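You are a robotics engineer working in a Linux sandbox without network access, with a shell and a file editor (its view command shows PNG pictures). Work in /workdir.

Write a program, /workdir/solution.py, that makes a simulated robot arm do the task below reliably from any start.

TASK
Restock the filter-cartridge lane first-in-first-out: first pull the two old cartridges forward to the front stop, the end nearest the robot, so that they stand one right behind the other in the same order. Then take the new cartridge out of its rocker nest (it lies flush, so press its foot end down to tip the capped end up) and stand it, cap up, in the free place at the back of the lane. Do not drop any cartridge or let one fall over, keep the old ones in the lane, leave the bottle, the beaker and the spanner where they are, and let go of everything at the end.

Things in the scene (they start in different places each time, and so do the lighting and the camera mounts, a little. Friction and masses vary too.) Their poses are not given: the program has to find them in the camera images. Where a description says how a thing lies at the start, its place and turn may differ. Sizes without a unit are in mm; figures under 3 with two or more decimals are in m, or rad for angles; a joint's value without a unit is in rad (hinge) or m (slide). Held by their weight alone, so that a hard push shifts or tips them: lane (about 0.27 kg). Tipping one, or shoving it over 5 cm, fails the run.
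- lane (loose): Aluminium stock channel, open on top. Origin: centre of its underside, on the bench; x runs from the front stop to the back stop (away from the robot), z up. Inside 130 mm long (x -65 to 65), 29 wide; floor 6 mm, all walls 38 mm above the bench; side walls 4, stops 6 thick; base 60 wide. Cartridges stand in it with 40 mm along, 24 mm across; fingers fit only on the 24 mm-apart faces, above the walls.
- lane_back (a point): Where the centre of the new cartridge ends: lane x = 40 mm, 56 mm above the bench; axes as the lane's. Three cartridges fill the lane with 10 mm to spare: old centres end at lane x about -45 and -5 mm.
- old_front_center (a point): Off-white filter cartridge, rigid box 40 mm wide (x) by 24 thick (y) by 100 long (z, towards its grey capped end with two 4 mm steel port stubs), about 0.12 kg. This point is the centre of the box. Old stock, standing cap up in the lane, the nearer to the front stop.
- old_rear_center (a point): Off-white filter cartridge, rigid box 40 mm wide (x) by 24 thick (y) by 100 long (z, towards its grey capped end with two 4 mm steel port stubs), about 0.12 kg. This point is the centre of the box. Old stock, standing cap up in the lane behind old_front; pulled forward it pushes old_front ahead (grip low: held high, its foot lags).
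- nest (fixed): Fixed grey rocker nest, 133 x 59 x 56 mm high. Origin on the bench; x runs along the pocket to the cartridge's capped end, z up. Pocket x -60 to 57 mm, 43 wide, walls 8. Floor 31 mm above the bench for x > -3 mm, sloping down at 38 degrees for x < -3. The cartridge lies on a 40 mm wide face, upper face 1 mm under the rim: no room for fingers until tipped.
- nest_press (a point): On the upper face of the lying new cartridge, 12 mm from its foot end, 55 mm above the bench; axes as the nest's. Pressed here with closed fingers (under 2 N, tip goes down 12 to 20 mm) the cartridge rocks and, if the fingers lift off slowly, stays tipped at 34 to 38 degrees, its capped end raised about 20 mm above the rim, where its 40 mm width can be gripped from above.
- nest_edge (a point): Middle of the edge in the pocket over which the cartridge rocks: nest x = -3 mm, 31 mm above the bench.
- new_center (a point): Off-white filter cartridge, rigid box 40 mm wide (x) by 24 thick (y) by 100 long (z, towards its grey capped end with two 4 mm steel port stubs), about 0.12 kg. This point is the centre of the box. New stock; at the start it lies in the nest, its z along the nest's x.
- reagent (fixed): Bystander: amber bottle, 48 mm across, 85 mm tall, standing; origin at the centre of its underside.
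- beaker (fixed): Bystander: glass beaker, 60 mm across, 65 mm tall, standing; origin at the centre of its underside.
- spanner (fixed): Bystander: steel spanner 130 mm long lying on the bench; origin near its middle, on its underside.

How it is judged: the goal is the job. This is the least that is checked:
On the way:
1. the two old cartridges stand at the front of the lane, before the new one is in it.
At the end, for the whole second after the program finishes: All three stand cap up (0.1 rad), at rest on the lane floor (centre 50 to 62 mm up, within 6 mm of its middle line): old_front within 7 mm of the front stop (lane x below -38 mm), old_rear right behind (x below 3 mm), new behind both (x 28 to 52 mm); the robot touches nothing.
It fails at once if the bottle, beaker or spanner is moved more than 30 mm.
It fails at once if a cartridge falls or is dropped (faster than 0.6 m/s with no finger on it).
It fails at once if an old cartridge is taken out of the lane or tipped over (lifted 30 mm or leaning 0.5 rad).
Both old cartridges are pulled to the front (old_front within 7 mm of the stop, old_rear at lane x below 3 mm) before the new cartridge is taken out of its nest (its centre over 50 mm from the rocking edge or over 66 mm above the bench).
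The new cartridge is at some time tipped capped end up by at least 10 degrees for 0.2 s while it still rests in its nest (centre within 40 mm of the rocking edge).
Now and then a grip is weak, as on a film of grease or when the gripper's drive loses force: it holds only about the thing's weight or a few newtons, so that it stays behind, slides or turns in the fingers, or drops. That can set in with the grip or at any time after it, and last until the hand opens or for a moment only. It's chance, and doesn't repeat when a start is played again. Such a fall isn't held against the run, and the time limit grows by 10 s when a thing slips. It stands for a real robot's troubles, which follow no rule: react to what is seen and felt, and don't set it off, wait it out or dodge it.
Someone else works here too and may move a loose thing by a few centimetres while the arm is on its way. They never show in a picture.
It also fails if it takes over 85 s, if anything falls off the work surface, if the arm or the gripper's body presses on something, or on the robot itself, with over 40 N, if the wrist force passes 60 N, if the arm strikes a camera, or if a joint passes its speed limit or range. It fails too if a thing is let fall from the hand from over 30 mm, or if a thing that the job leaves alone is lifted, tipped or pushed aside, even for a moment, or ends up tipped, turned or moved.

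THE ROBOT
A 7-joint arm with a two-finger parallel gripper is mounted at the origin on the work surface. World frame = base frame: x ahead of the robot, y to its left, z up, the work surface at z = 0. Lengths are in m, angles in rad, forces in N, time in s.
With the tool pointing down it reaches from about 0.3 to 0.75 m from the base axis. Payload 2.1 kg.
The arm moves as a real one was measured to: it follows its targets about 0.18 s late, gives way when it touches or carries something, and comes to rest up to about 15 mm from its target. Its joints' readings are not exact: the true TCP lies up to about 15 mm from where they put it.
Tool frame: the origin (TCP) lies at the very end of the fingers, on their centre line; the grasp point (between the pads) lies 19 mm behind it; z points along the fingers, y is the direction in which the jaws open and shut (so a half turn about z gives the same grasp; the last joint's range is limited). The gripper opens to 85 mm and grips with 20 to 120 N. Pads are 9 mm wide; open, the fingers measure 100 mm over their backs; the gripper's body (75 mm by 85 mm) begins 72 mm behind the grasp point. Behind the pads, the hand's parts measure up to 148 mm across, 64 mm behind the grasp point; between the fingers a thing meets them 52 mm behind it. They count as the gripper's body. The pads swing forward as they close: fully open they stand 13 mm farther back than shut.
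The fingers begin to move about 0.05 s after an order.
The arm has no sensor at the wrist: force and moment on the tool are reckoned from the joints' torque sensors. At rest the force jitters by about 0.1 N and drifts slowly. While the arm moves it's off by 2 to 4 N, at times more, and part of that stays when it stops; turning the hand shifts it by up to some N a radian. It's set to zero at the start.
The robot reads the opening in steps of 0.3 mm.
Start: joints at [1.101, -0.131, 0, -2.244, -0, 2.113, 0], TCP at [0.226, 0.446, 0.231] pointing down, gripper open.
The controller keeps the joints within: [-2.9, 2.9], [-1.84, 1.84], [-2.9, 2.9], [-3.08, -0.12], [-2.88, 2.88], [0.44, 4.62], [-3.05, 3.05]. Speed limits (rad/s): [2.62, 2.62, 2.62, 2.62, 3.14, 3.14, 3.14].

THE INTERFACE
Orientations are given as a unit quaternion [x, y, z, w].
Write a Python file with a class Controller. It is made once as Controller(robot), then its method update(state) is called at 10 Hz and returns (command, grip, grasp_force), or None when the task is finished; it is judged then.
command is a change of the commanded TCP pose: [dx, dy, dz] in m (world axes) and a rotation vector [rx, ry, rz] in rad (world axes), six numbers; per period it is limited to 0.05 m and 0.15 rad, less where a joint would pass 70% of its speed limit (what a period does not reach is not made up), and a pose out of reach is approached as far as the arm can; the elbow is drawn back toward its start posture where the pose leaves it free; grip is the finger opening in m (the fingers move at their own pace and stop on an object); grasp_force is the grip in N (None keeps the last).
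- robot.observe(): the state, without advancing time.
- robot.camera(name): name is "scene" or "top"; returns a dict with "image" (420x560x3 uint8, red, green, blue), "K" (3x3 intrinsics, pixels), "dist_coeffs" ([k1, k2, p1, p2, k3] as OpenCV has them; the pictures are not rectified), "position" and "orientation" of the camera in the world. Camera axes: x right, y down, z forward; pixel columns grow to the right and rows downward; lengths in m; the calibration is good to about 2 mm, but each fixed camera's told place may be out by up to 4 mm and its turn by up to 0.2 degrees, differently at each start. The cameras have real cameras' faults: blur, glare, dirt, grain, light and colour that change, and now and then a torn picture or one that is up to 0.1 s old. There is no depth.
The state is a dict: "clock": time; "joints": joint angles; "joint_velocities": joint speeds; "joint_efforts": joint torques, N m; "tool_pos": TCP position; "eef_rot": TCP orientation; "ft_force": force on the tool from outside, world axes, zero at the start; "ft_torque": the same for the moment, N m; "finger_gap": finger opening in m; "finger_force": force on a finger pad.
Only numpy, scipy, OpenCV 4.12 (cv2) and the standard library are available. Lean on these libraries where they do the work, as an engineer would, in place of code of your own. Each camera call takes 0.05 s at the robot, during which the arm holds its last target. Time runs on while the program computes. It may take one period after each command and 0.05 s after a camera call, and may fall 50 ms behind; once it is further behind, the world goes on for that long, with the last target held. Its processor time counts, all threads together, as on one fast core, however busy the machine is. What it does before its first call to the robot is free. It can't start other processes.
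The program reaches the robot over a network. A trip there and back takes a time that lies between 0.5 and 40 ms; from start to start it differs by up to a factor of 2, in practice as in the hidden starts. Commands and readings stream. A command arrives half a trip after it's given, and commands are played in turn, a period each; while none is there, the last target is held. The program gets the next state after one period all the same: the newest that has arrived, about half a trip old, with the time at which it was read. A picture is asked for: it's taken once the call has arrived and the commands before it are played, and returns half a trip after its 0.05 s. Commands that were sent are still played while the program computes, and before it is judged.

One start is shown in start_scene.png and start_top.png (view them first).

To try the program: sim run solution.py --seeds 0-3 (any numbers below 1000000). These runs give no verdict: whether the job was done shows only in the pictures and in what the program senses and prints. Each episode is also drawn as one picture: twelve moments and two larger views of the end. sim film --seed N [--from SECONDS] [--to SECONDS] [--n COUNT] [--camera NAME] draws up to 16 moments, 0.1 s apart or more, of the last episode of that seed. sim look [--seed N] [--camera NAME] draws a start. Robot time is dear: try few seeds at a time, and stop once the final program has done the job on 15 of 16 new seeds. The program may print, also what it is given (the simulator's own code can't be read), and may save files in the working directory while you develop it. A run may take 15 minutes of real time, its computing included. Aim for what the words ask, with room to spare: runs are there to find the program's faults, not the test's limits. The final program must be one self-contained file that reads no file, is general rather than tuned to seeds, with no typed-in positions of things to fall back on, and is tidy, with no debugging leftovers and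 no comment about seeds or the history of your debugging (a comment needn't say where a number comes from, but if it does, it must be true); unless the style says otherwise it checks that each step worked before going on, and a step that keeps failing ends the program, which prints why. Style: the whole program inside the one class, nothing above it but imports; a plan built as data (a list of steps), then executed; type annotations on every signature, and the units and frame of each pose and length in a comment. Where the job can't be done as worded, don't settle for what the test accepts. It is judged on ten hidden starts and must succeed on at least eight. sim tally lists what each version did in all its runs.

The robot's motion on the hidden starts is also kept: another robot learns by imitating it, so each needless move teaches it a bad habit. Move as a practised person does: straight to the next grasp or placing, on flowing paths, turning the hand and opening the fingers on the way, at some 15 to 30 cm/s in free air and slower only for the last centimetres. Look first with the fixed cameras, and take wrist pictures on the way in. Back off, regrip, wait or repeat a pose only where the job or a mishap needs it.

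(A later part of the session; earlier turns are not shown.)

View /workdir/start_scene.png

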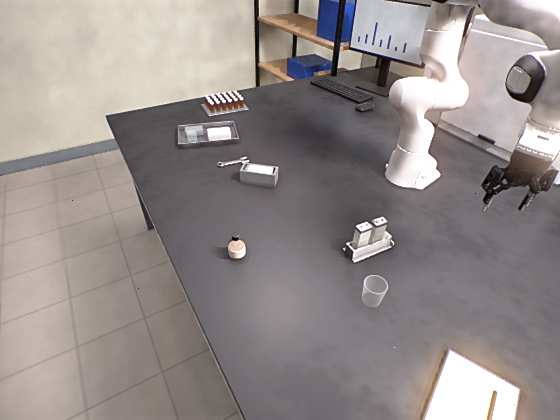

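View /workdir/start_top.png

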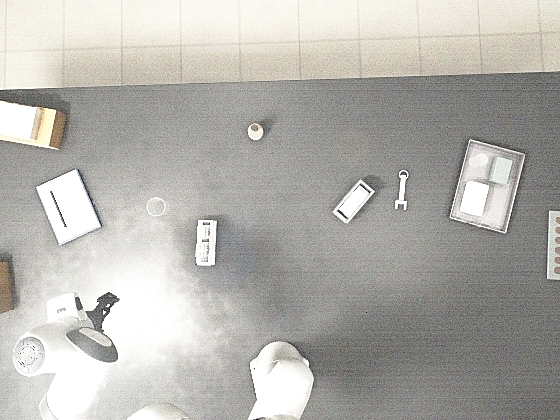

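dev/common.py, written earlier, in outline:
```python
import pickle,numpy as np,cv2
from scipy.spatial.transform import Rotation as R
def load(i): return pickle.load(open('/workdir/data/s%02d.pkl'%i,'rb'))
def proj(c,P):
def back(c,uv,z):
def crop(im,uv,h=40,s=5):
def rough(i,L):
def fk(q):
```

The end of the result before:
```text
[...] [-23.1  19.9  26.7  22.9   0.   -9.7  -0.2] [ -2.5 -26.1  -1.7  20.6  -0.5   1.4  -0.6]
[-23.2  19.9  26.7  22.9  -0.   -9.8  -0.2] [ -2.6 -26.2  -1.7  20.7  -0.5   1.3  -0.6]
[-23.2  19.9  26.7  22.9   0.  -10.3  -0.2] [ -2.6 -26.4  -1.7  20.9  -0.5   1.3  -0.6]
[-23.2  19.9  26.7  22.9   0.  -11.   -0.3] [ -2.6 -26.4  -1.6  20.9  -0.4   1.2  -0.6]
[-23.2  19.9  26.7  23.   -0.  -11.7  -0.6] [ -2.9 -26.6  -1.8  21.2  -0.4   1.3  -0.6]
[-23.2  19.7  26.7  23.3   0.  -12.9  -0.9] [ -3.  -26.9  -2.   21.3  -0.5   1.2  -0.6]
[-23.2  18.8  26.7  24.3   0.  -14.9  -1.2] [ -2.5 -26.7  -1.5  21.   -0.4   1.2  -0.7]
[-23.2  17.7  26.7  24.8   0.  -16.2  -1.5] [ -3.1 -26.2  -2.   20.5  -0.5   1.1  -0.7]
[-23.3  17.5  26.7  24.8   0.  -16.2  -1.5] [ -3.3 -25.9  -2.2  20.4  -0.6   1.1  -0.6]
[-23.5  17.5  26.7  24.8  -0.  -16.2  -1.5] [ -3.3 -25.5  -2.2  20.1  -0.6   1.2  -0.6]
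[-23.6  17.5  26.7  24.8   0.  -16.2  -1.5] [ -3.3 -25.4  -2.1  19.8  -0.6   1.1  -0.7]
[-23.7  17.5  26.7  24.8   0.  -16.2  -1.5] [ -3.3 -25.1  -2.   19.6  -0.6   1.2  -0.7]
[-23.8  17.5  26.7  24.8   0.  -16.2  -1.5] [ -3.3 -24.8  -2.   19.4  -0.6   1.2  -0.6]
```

```bash
cd /workdir; cat > dev/explore2.py <<'E'
import numpy as np, pickle,sys
sys.path.insert(0,'/workdir/dev')
from scipy.spatial.transform import Rotation as R
DH=[(0,.333,0),(0,0,-np.pi/2),(0,.316,np.pi/2),(.0825,0,np.pi/2),(-.0825,.384,-np.pi/2),(0,0,np.pi/2),(.088,0,np.pi/2)]
def fk(q):
    T=np.eye(4);out=[]
    for (a,d,al),t in zip(DH,q):
        ca,sa,c,s=np.cos(al),np.sin(al),np.cos(t),np.sin(t)
        T=T@np.array([[c,-s,0,a],[s*ca,c*ca,-sa,-d*sa],[s*sa,c*sa,ca,d*ca],[0,0,0,1]]);out.append(T)
    return out
def jac(q,p):
    return np.array([np.r_[np.cross(T[:3,2],p-T[:3,3]),T[:3,2]] for T in fk(q)]).T
def ori(yaw,tilt=0,roll=0): return R.from_euler('z',yaw)*R.from_euler('y',-tilt)*R.from_quat([1,0,0,0])*R.from_euler('z',roll)
D=np.array([4,9,4,12,8,8,12])*1e-3
class Controller:
    def __init__(self, robot):
        self.r=robot; self.log=[]; self.shots=[]; self.g=self.run(); self.fr=np.zeros(7)
    def snap(self):
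        self.shots.append({'state':self.r.observe(),**{c:[self.r.camera(c) for _ in range(1)] for c in('top','scene')}})
    def step(self,p,q,g):
        s=self.s;J=jac(s['joints'],s['tool_pos']);Ji=np.linalg.pinv(J)
        e=np.r_[self.p-s['tool_pos'],(self.q*R.from_quat(s['eef_rot']).inv()).as_rotvec()]
        ep=e-.22*J@s['joint_velocities']
        d=np.r_[p-self.p,(q*self.q.inv()).as_rotvec()]
        drive=Ji@(2*d+ep)
        want=np.clip(drive/.002,-1,1)
        # friction state moves toward the side the joint has to go, and stays there
        fr=np.clip(self.fr+np.sign(drive)*np.clip((np.abs(drive)-.0008)/.003,0,2),-1,1)
        sp=np.linalg.norm(J[:3]@s['joint_velocities'])
        c=d+J@((fr-self.fr)*D)+ep*(.3 if sp<.05 else .1)
        self.fr=fr;self.p=p;self.q=q
        self.log.append((s,e,ep,d,fr,c))
        return c,g,40
    def run(self):
        s=self.s; self.p=s['tool_pos'].copy(); self.q=R.from_quat(s['eef_rot'])
        self.snap()
        for P,Q,g,sn in [([.55,.15,.15],ori(0),.06,1),([.55,.15,.13],ori(0),.06,0),([.553,.147,.13],ori(0),.06,0),([.51,.147,.133],ori(0),.06,0),([.6,.4,.3],ori(-.6),.06,1),([.6,.4,.3],ori(.95),.06,1),([.47,0,.5],ori(0),.085,1),([.62,0,.85],ori(0,1.4),.085,1),([.62,0,.85],ori(0,1.4),.03,1),([.62,0,.85],ori(0,1.4,1.57),.06,1)]:
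            p,q=self.p,self.q
            P=np.array(P); rv=(Q*q.inv()).as_rotvec(); d=P-p
            n=int(max(np.linalg.norm(d)/.018,np.linalg.norm(rv)/.06,5))
            u=np.linspace(0,1,n+1)[1:]; u=u*u*(3-2*u)
            for k in u: yield self.step(p+d*k,R.from_rotvec(rv*k)*q,g)
            for i in range(9):
                yield self.step(P,Q,g)
                print(i,(self.log[-1][1]*1e3).round(1),self.fr.round(1))
            if sn:self.snap()
        pickle.dump((self.log,self.shots),open('/workdir/data/ex2.pkl','wb'))
    def update(self,s):
        self.s=s
        return next(self.g,None)
E
sim run dev/explore2.py --seeds 7; cd dev;  python3 - <<'E'
from common import *
log,shots=pickle.load(open('../data/ex2.pkl','rb'))
rows=[]
for i,c in [(2,'scene'),(3,'scene'),(4,'top'),(5,'top'),(6,'top'),(7,'top')]:
    s=shots[i];p=s['state']['tool_pos'];q=R.from_quat(s['state']['eef_rot'])
    uv=proj(s[c][0],p+q.apply([0,0,-.12 if i!=4 else -.33]))[0]
    im=crop(255*(s[c][0]['image']/255.)**.7,uv,110,3).copy()
    rows.append(im)
cv2.imwrite('/tmp/a.png',np.vstack([np.hstack(rows[3*i:3*i+3]) for i in range(2)]))
E
```

View /tmp/a.png

```text
seed 7: ran (27.3 s)
  peaks (forces smoothed over 0.04 s; joint_speed as a share of its limit): {'wrist_N': 1.98, 'joint_speed': 0.4}
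  printed:
    0 [ 13.5  -8.3  -2.    9.    3.9 -51.3] [-1.   0.6 -0.6  1.   1.  -1.   1. ]
    1 [  8.   -4.4  -0.8   8.8   4.7 -30.6] [-1.   0.6 -0.1  1.   1.  -1.  -1. ]
    2 [  5.2  -3.6  -0.7   8.    6.1 -19.8] [-1.  1. -1.  1.  1. -1. -1.]
    3 [  4.3  -5.5  -1.5   6.1   7.8 -22.1] [-1.  1. -1.  1.  1. -1. -1.]
    4 [  4.6  -6.9  -1.7   4.8   6.6 -23.9] [-1.   1.  -1.   1.   1.  -1.  -0.7]
    5 [  4.6  -5.1  -1.    4.7   3.8 -20.7] [-1.   1.  -1.   1.   1.  -1.   0.2]
    6 [  3.4  -1.6  -0.2   4.7   2.2 -14. ] [ 0.2  1.   0.4  1.   1.  -1.   1. ]
    7 [ 1.9  1.   0.3  3.6  1.8 -5.6] [ 0.9  1.   1.   1.   1.  -1.  -0.5]
    8 [ 1.2 -0.2  0.2  1.8  1.8 -1.3] [-1.  1. -1.  1.  1. -1. -1.]
    0 [  4.5  -6.9  -1.9   5.4 -18.8 -13.3] [-1.  -1.  -1.  -1.   0.8  1.  -1. ]
    1 [  1.2  -4.9   0.6   4.3 -12.   -8.5] [ 0.3 -1.  -0.3 -1.  -0.  -0.4 -0.9]
    2 [-2.  -1.5 -0.2  1.9 -5.  -1.3] [ 1.  -1.   1.  -1.  -1.   0.8 -0.2]
    3 [-2.4 -0.7 -0.2  0.8 -5.   0.7] [ 1.  -1.   0.2 -1.  -1.   1.   0.5]
    4 [-1.3 -4.4 -0.  -0.7 -5.5 -5.5] [-1. -1. -1. -1. -1.  1.  1.]
    5 [ -0.5  -8.8  -0.   -2.5  -4.7 -11. ] [-1. -1. -1. -1. -1.  1. -1.]
    6 [-1.1 -8.  -0.1 -3.1 -3.5 -4.6] [-0.2 -1.  -1.  -1.  -1.   1.  -1. ]
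    7 [-2.7 -2.9 -0.2 -3.3 -3.   4.8] [ 1. -1.  1. -1. -1.  1. -1.]
    8 [-3.6  1.1 -0.4 -3.9 -2.9 11.9] [ 1. -1.  1. -1. -1.  1. -1.]
    0 [-0.5  0.2 -0.4 -2.4  1.5  7. ] [ 0.3 -0.   0.1  0.  -1.  -1.  -1. ]
    1 [ 0.6 -3.9 -0.3 -3.3  1.  -0.6] [-1. -0. -1.  0. -1. -1. -1.]
    2 [ 1.6 -7.3 -0.2 -3.8  0.7 -7.2] [-1. -0. -1.  0. -1. -1. -1.]
    3 [ 1.  -5.3 -0.2 -2.9  1.  -5. ] [ 0.  -0.  -0.1  0.  -1.  -1.  -1. ]
    4 [-0.4 -0.1 -0.2 -1.6  1.3  2.7] [ 1. -0.  1.  0. -1. -1. -1.]
    5 [-1.2  2.9 -0.2 -0.5  1.5  6.7] [ 1.  -0.   1.   0.  -1.  -1.  -0.9]
    6 [-0.4  0.3 -0.2 -1.2  1.2  1.6] [-1.  -0.  -1.   0.  -1.  -1.  -0.5]
    7 [ 0.9 -4.6 -0.1 -2.7  0.6 -6.8] [-1.  -0.  -1.   0.  -1.  -1.  -0.3]
    8 [ 1.1 -5.1 -0.  -3.   0.5 -7.5] [-0.5 -0.  -1.   0.  -1.  -1.   0. ]
    0 [-14.7  -3.9   2.6  -0.3 -10.8  -4.9] [-0.8  1.  -1.   1.   0.1  1.  -1. ]
    1 [-5.4 -0.8  0.2  0.5 -8.5 -0.8] [-0.3  1.  -0.5  1.   0.1  1.  -0.3]
    2 [-1.9  0.5 -2.6 -2.3 -2.  -0.1] [ 0.2  1.  -0.3  1.  -1.  -0.   1. ]
    3 [-2.7  0.3 -4.1 -4.   3.4 -0.1] [ 0.5  1.  -0.3 -1.  -1.  -0.   1. ]
    4 [-2.   0.5 -3.4 -3.2  2.3  0.2] [ 0.6  1.  -0.2 -0.3 -0.9  1.   1. ]
    5 [ 2.6  1.6  0.5  0.4 -6.4  0.4] [ 0.6  1.  -0.2  1.  -0.6  1.   0.6]
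    6 [  7.2   2.    4.5   3.3 -14.1  -0.4] [ 0.3  1.  -0.5  1.  -0.6 -1.   0.6]
    7 [ 5.3  0.5  4.   1.  -6.6 -2. ] [-0.2  1.  -1.   1.  -0.7 -1.   0.6]
    8 [ 4.1  0.   3.3 -0.  -3.  -2.2] [-0.2  1.  -1.   1.  -0.8 -1.   0.7]
    0 [  8.   15.9   9.   -1.5 -15.1 -36.8] [ 1.  -1.  -0.4 -1.  -1.   1.  -0.9]
    1 [  2.9  10.2   6.2  -2.  -11.6 -20. ] [ 1.  -1.  -0.4 -1.  -1.   1.   1. ]
    2 [ -0.2   7.4   5.1  -3.3  -7.5 -19.2] [ 1.  -1.  -0.7 -0.8 -1.  -1.   1. ]
    3 [ -1.4   6.6   4.3  -3.2  -6.1 -13.5] [ 1.  -0.5 -0.2  1.  -1.  -1.   1. ]
    4 [ -0.1   7.4   3.6   0.9 -10.4  -5.3] [ 1.   1.   0.3  1.  -1.   1.   1. ]
    5 [ 0.2  5.8  0.4  0.2 -8.4 -2.2] [ 1.   1.   0.1 -1.  -1.   1.   1. ]
    6 [-0.5  2.1 -2.2 -3.8 -2.4 -2.7] [ 0.4 -1.  -0.7 -1.  -1.   1.   1. ]
    7 [ 0.6  0.2  1.6 -1.  -6.3 -3.4] [ 0.1 -1.  -1.  -1.  -1.   1.   1. ]
    8 [  0.4   0.9   6.1   4.3 -10.2  -1.3] [ 1.  -1.  -0.1 -1.  -0.5  1.   1. ]
    0 [ 0.8  0.6  1.5  0.4 -2.5 57.9] [-0.8  1.   1.   1.  -1.  -1.  -1. ]
    1 [ 0.8  0.5  1.5  0.2 -2.3 37.5] [-0.7  1.   1.   1.  -1.  -1.  -1. ]
    2 [ 0.8  0.5  1.5  0.2 -2.3 26.8] [-0.7  1.   1.   1.  -1.  -1.  -1. ]
    3 [ 0.8  0.5  1.5  0.2 -2.3 20.8] [-0.7  1.   1.   1.  -1.  -1.  -1. ]
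    4 [ 0.8  0.5  1.5  0.2 -2.3 16.2] [-0.7  1.   1.   1.  -1.  -1.  -1. ]
    5 [ 0.8  0.5  1.5  0.2 -2.3 12.3] [-0.7  1.   1.   1.  -1.  -1.  -1. ]
    6 [ 0.7  0.7  1.5  0.5 -2.1  9.1] [-0.7  1.   1.   1.  -1.  -1.  -1. ]
    7 [ 0.4  1.1  1.6  1.8 -1.4  6.9] [-0.7  1.   1.   1.  -0.2 -1.  -1. ]
    8 [ 0.2  1.4  1.6  3.4 -0.4  5.2] [-1.  1.  1.  1.  1. -1. -1.]
    0 [ -2.5 -14.4  13.8  -7.6   0.9 -34. ] [-1.  1. -1.  1. -1. -1.  1.]
    1 [ -1.6 -10.1  12.4  -7.3  -0.7 -22.6] [-1.  1. -1.  1. -1. -1.  1.]
    2 [ -1.2  -7.8  10.4  -7.4  -0.  -17. ] [-1.  1. -1.  1. -1. -1.  1.]
    3 [ -0.7  -6.7   8.3  -7.2   0.8 -13.9] [-1.  1. -1.  1. -1. -1.  1.]
    4 [ -0.   -5.9   6.1  -6.4   1.3 -11.4] [-1.   1.  -1.   1.  -1.  -1.   0.9]
    5 [ 0.6 -5.   4.1 -5.   1.8 -9.1] [-1.   1.  -1.   1.  -1.  -1.   0.6]
    6 [ 1.  -3.9  2.7 -3.8  2.3 -6.6] [-1.  1. -1.  1. -1. -1. -0.]
    7 [ 1.2 -2.9  1.9 -3.   2.6 -4.2] [-1.   1.  -1.   1.  -1.  -1.  -0.6]
    8 [ 1.3 -2.4  1.5 -2.1  2.8 -2.8] [-1.  1. -1.  1. -1. -1. -1.]
    0 [  7.1   0.5  17.7   2.1 -60.6   2.2] [ 1.  1. -1.  1.  1. -1.  0.]
    1 [  5.1  -0.2  13.2   2.5 -41.1   1.2] [ 1.  1. -1.  1.  1.  1.  0.]
    2 [  4.4   0.   13.1   2.4 -39.2   1.5] [ 1.   1.  -1.   1.   1.   1.  -0.6]
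    3 [  4.4   0.6  11.6   2.2 -34.2   2.4] [ 1.   1.  -1.   1.   1.   1.  -0.8]
    4 [  4.7   0.8   8.1   2.2 -22.7   2.5] [ 1.   1.  -1.   1.   1.   0.8 -1. ]
    5 [  4.8   0.7   5.6   2.1 -14.8   2.2] [ 1.  1. -1.  1.  1.  1. -1.]
    6 [  4.    0.6   4.9   2.2 -12.5   2.2] [ 1.  1. -1.  1.  1.  1. -1.]
    7 [  2.7   0.6   4.6   2.4 -11.5   2.2] [ 1.  1. -1.  1.  1.  1. -1.]
    8 [ 1.4  0.5  3.9  2.5 -9.4  2.2] [ 1.   0.4 -1.   1.   1.   1.  -1. ]
    0 [ -5.2   0.5   5.8   3.2 -10.5   2.8] [ 1.  -1.  -1.  -1.   1.   0.3 -1. ]
    1 [-4.1  0.8  4.   3.1 -6.7  3.2] [ 1.  -1.  -1.  -1.   1.   0.2 -1. ]
    2 [-2.9  1.   2.5  2.7 -4.4  3.4] [ 1.  -1.  -1.  -1.   1.   0.2 -1. ]
    3 [-2.1  1.   1.5  1.5 -2.7  3.2] [ 1.  -1.  -1.  -1.   1.   0.2 -1. ]
    4 [-1.7  0.6  1.   0.1 -2.   2.4] [ 1.  -1.  -1.  -1.   1.   0.2 -1. ]
    5 [-1.7  0.1  1.  -0.9 -1.9  1.6] [ 1.  -1.  -1.  -1.   1.   0.2 -1. ]
    6 [-1.6 -0.1  1.  -1.6 -1.9  1.2] [ 1.  -1.  -1.  -1.   1.   0.2 -1. ]
    7 [-1.6  0.   0.9 -2.2 -1.7  1.4] [ 1.  -1.  -1.  -1.   1.   0.2 -1. ]
    8 [-1.3  0.3  0.5 -2.7 -1.2  1.8] [ 1.  -1.  -1.  -1.   1.   0.3 -1. ]
    0 [ 0.2  0.3  0.5 54.1 -2.7 -6.2] [ 1.  -1.  -0.7  1.   1.   1.  -0.7]
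    1 [ -3.6   1.2   6.5  34.5 -12.1  -3. ] [ 1.  -1.  -0.8  1.   1.   1.   1. ]
    2 [-3.2  1.3  3.8 32.3 -4.9 -1.9] [ 0.8 -0.1 -0.7 -1.   1.  -1.   1. ]
    3 [ 1.5  0.4 -5.3 25.5 11.5  0. ] [ 1.  1. -1. -1.  1. -1. -1.]
    4 [ 3.7 -0.4 -6.3 16.9  9.6  0.7] [ 1.  1. -1. -1.  1.  1. -1.]
    5 [ 1.3  0.1  1.4 14.5 -7.4 -0.5] [ 0.2 -1.   0.2  1.   1.   1.   1. ]
    6 [ -2.    1.3   6.9  11.4 -15.8  -1. ] [-1.  -1.   1.   1.   0.6  1.   1. ]
    7 [-0.9  1.1  1.8  7.8 -1.9 -0.6] [-1.   1.   0.9 -1.  -0.9 -1.   0.8]
    8 [ 3.5 -1.4 -7.6  4.6 16.1 -1.7] [-1.   1.  -0.7 -1.  -0.4 -1.  -0.4]
seed 7 drawn, picture: /workdir/pics/film_18_7.png
1 run
```

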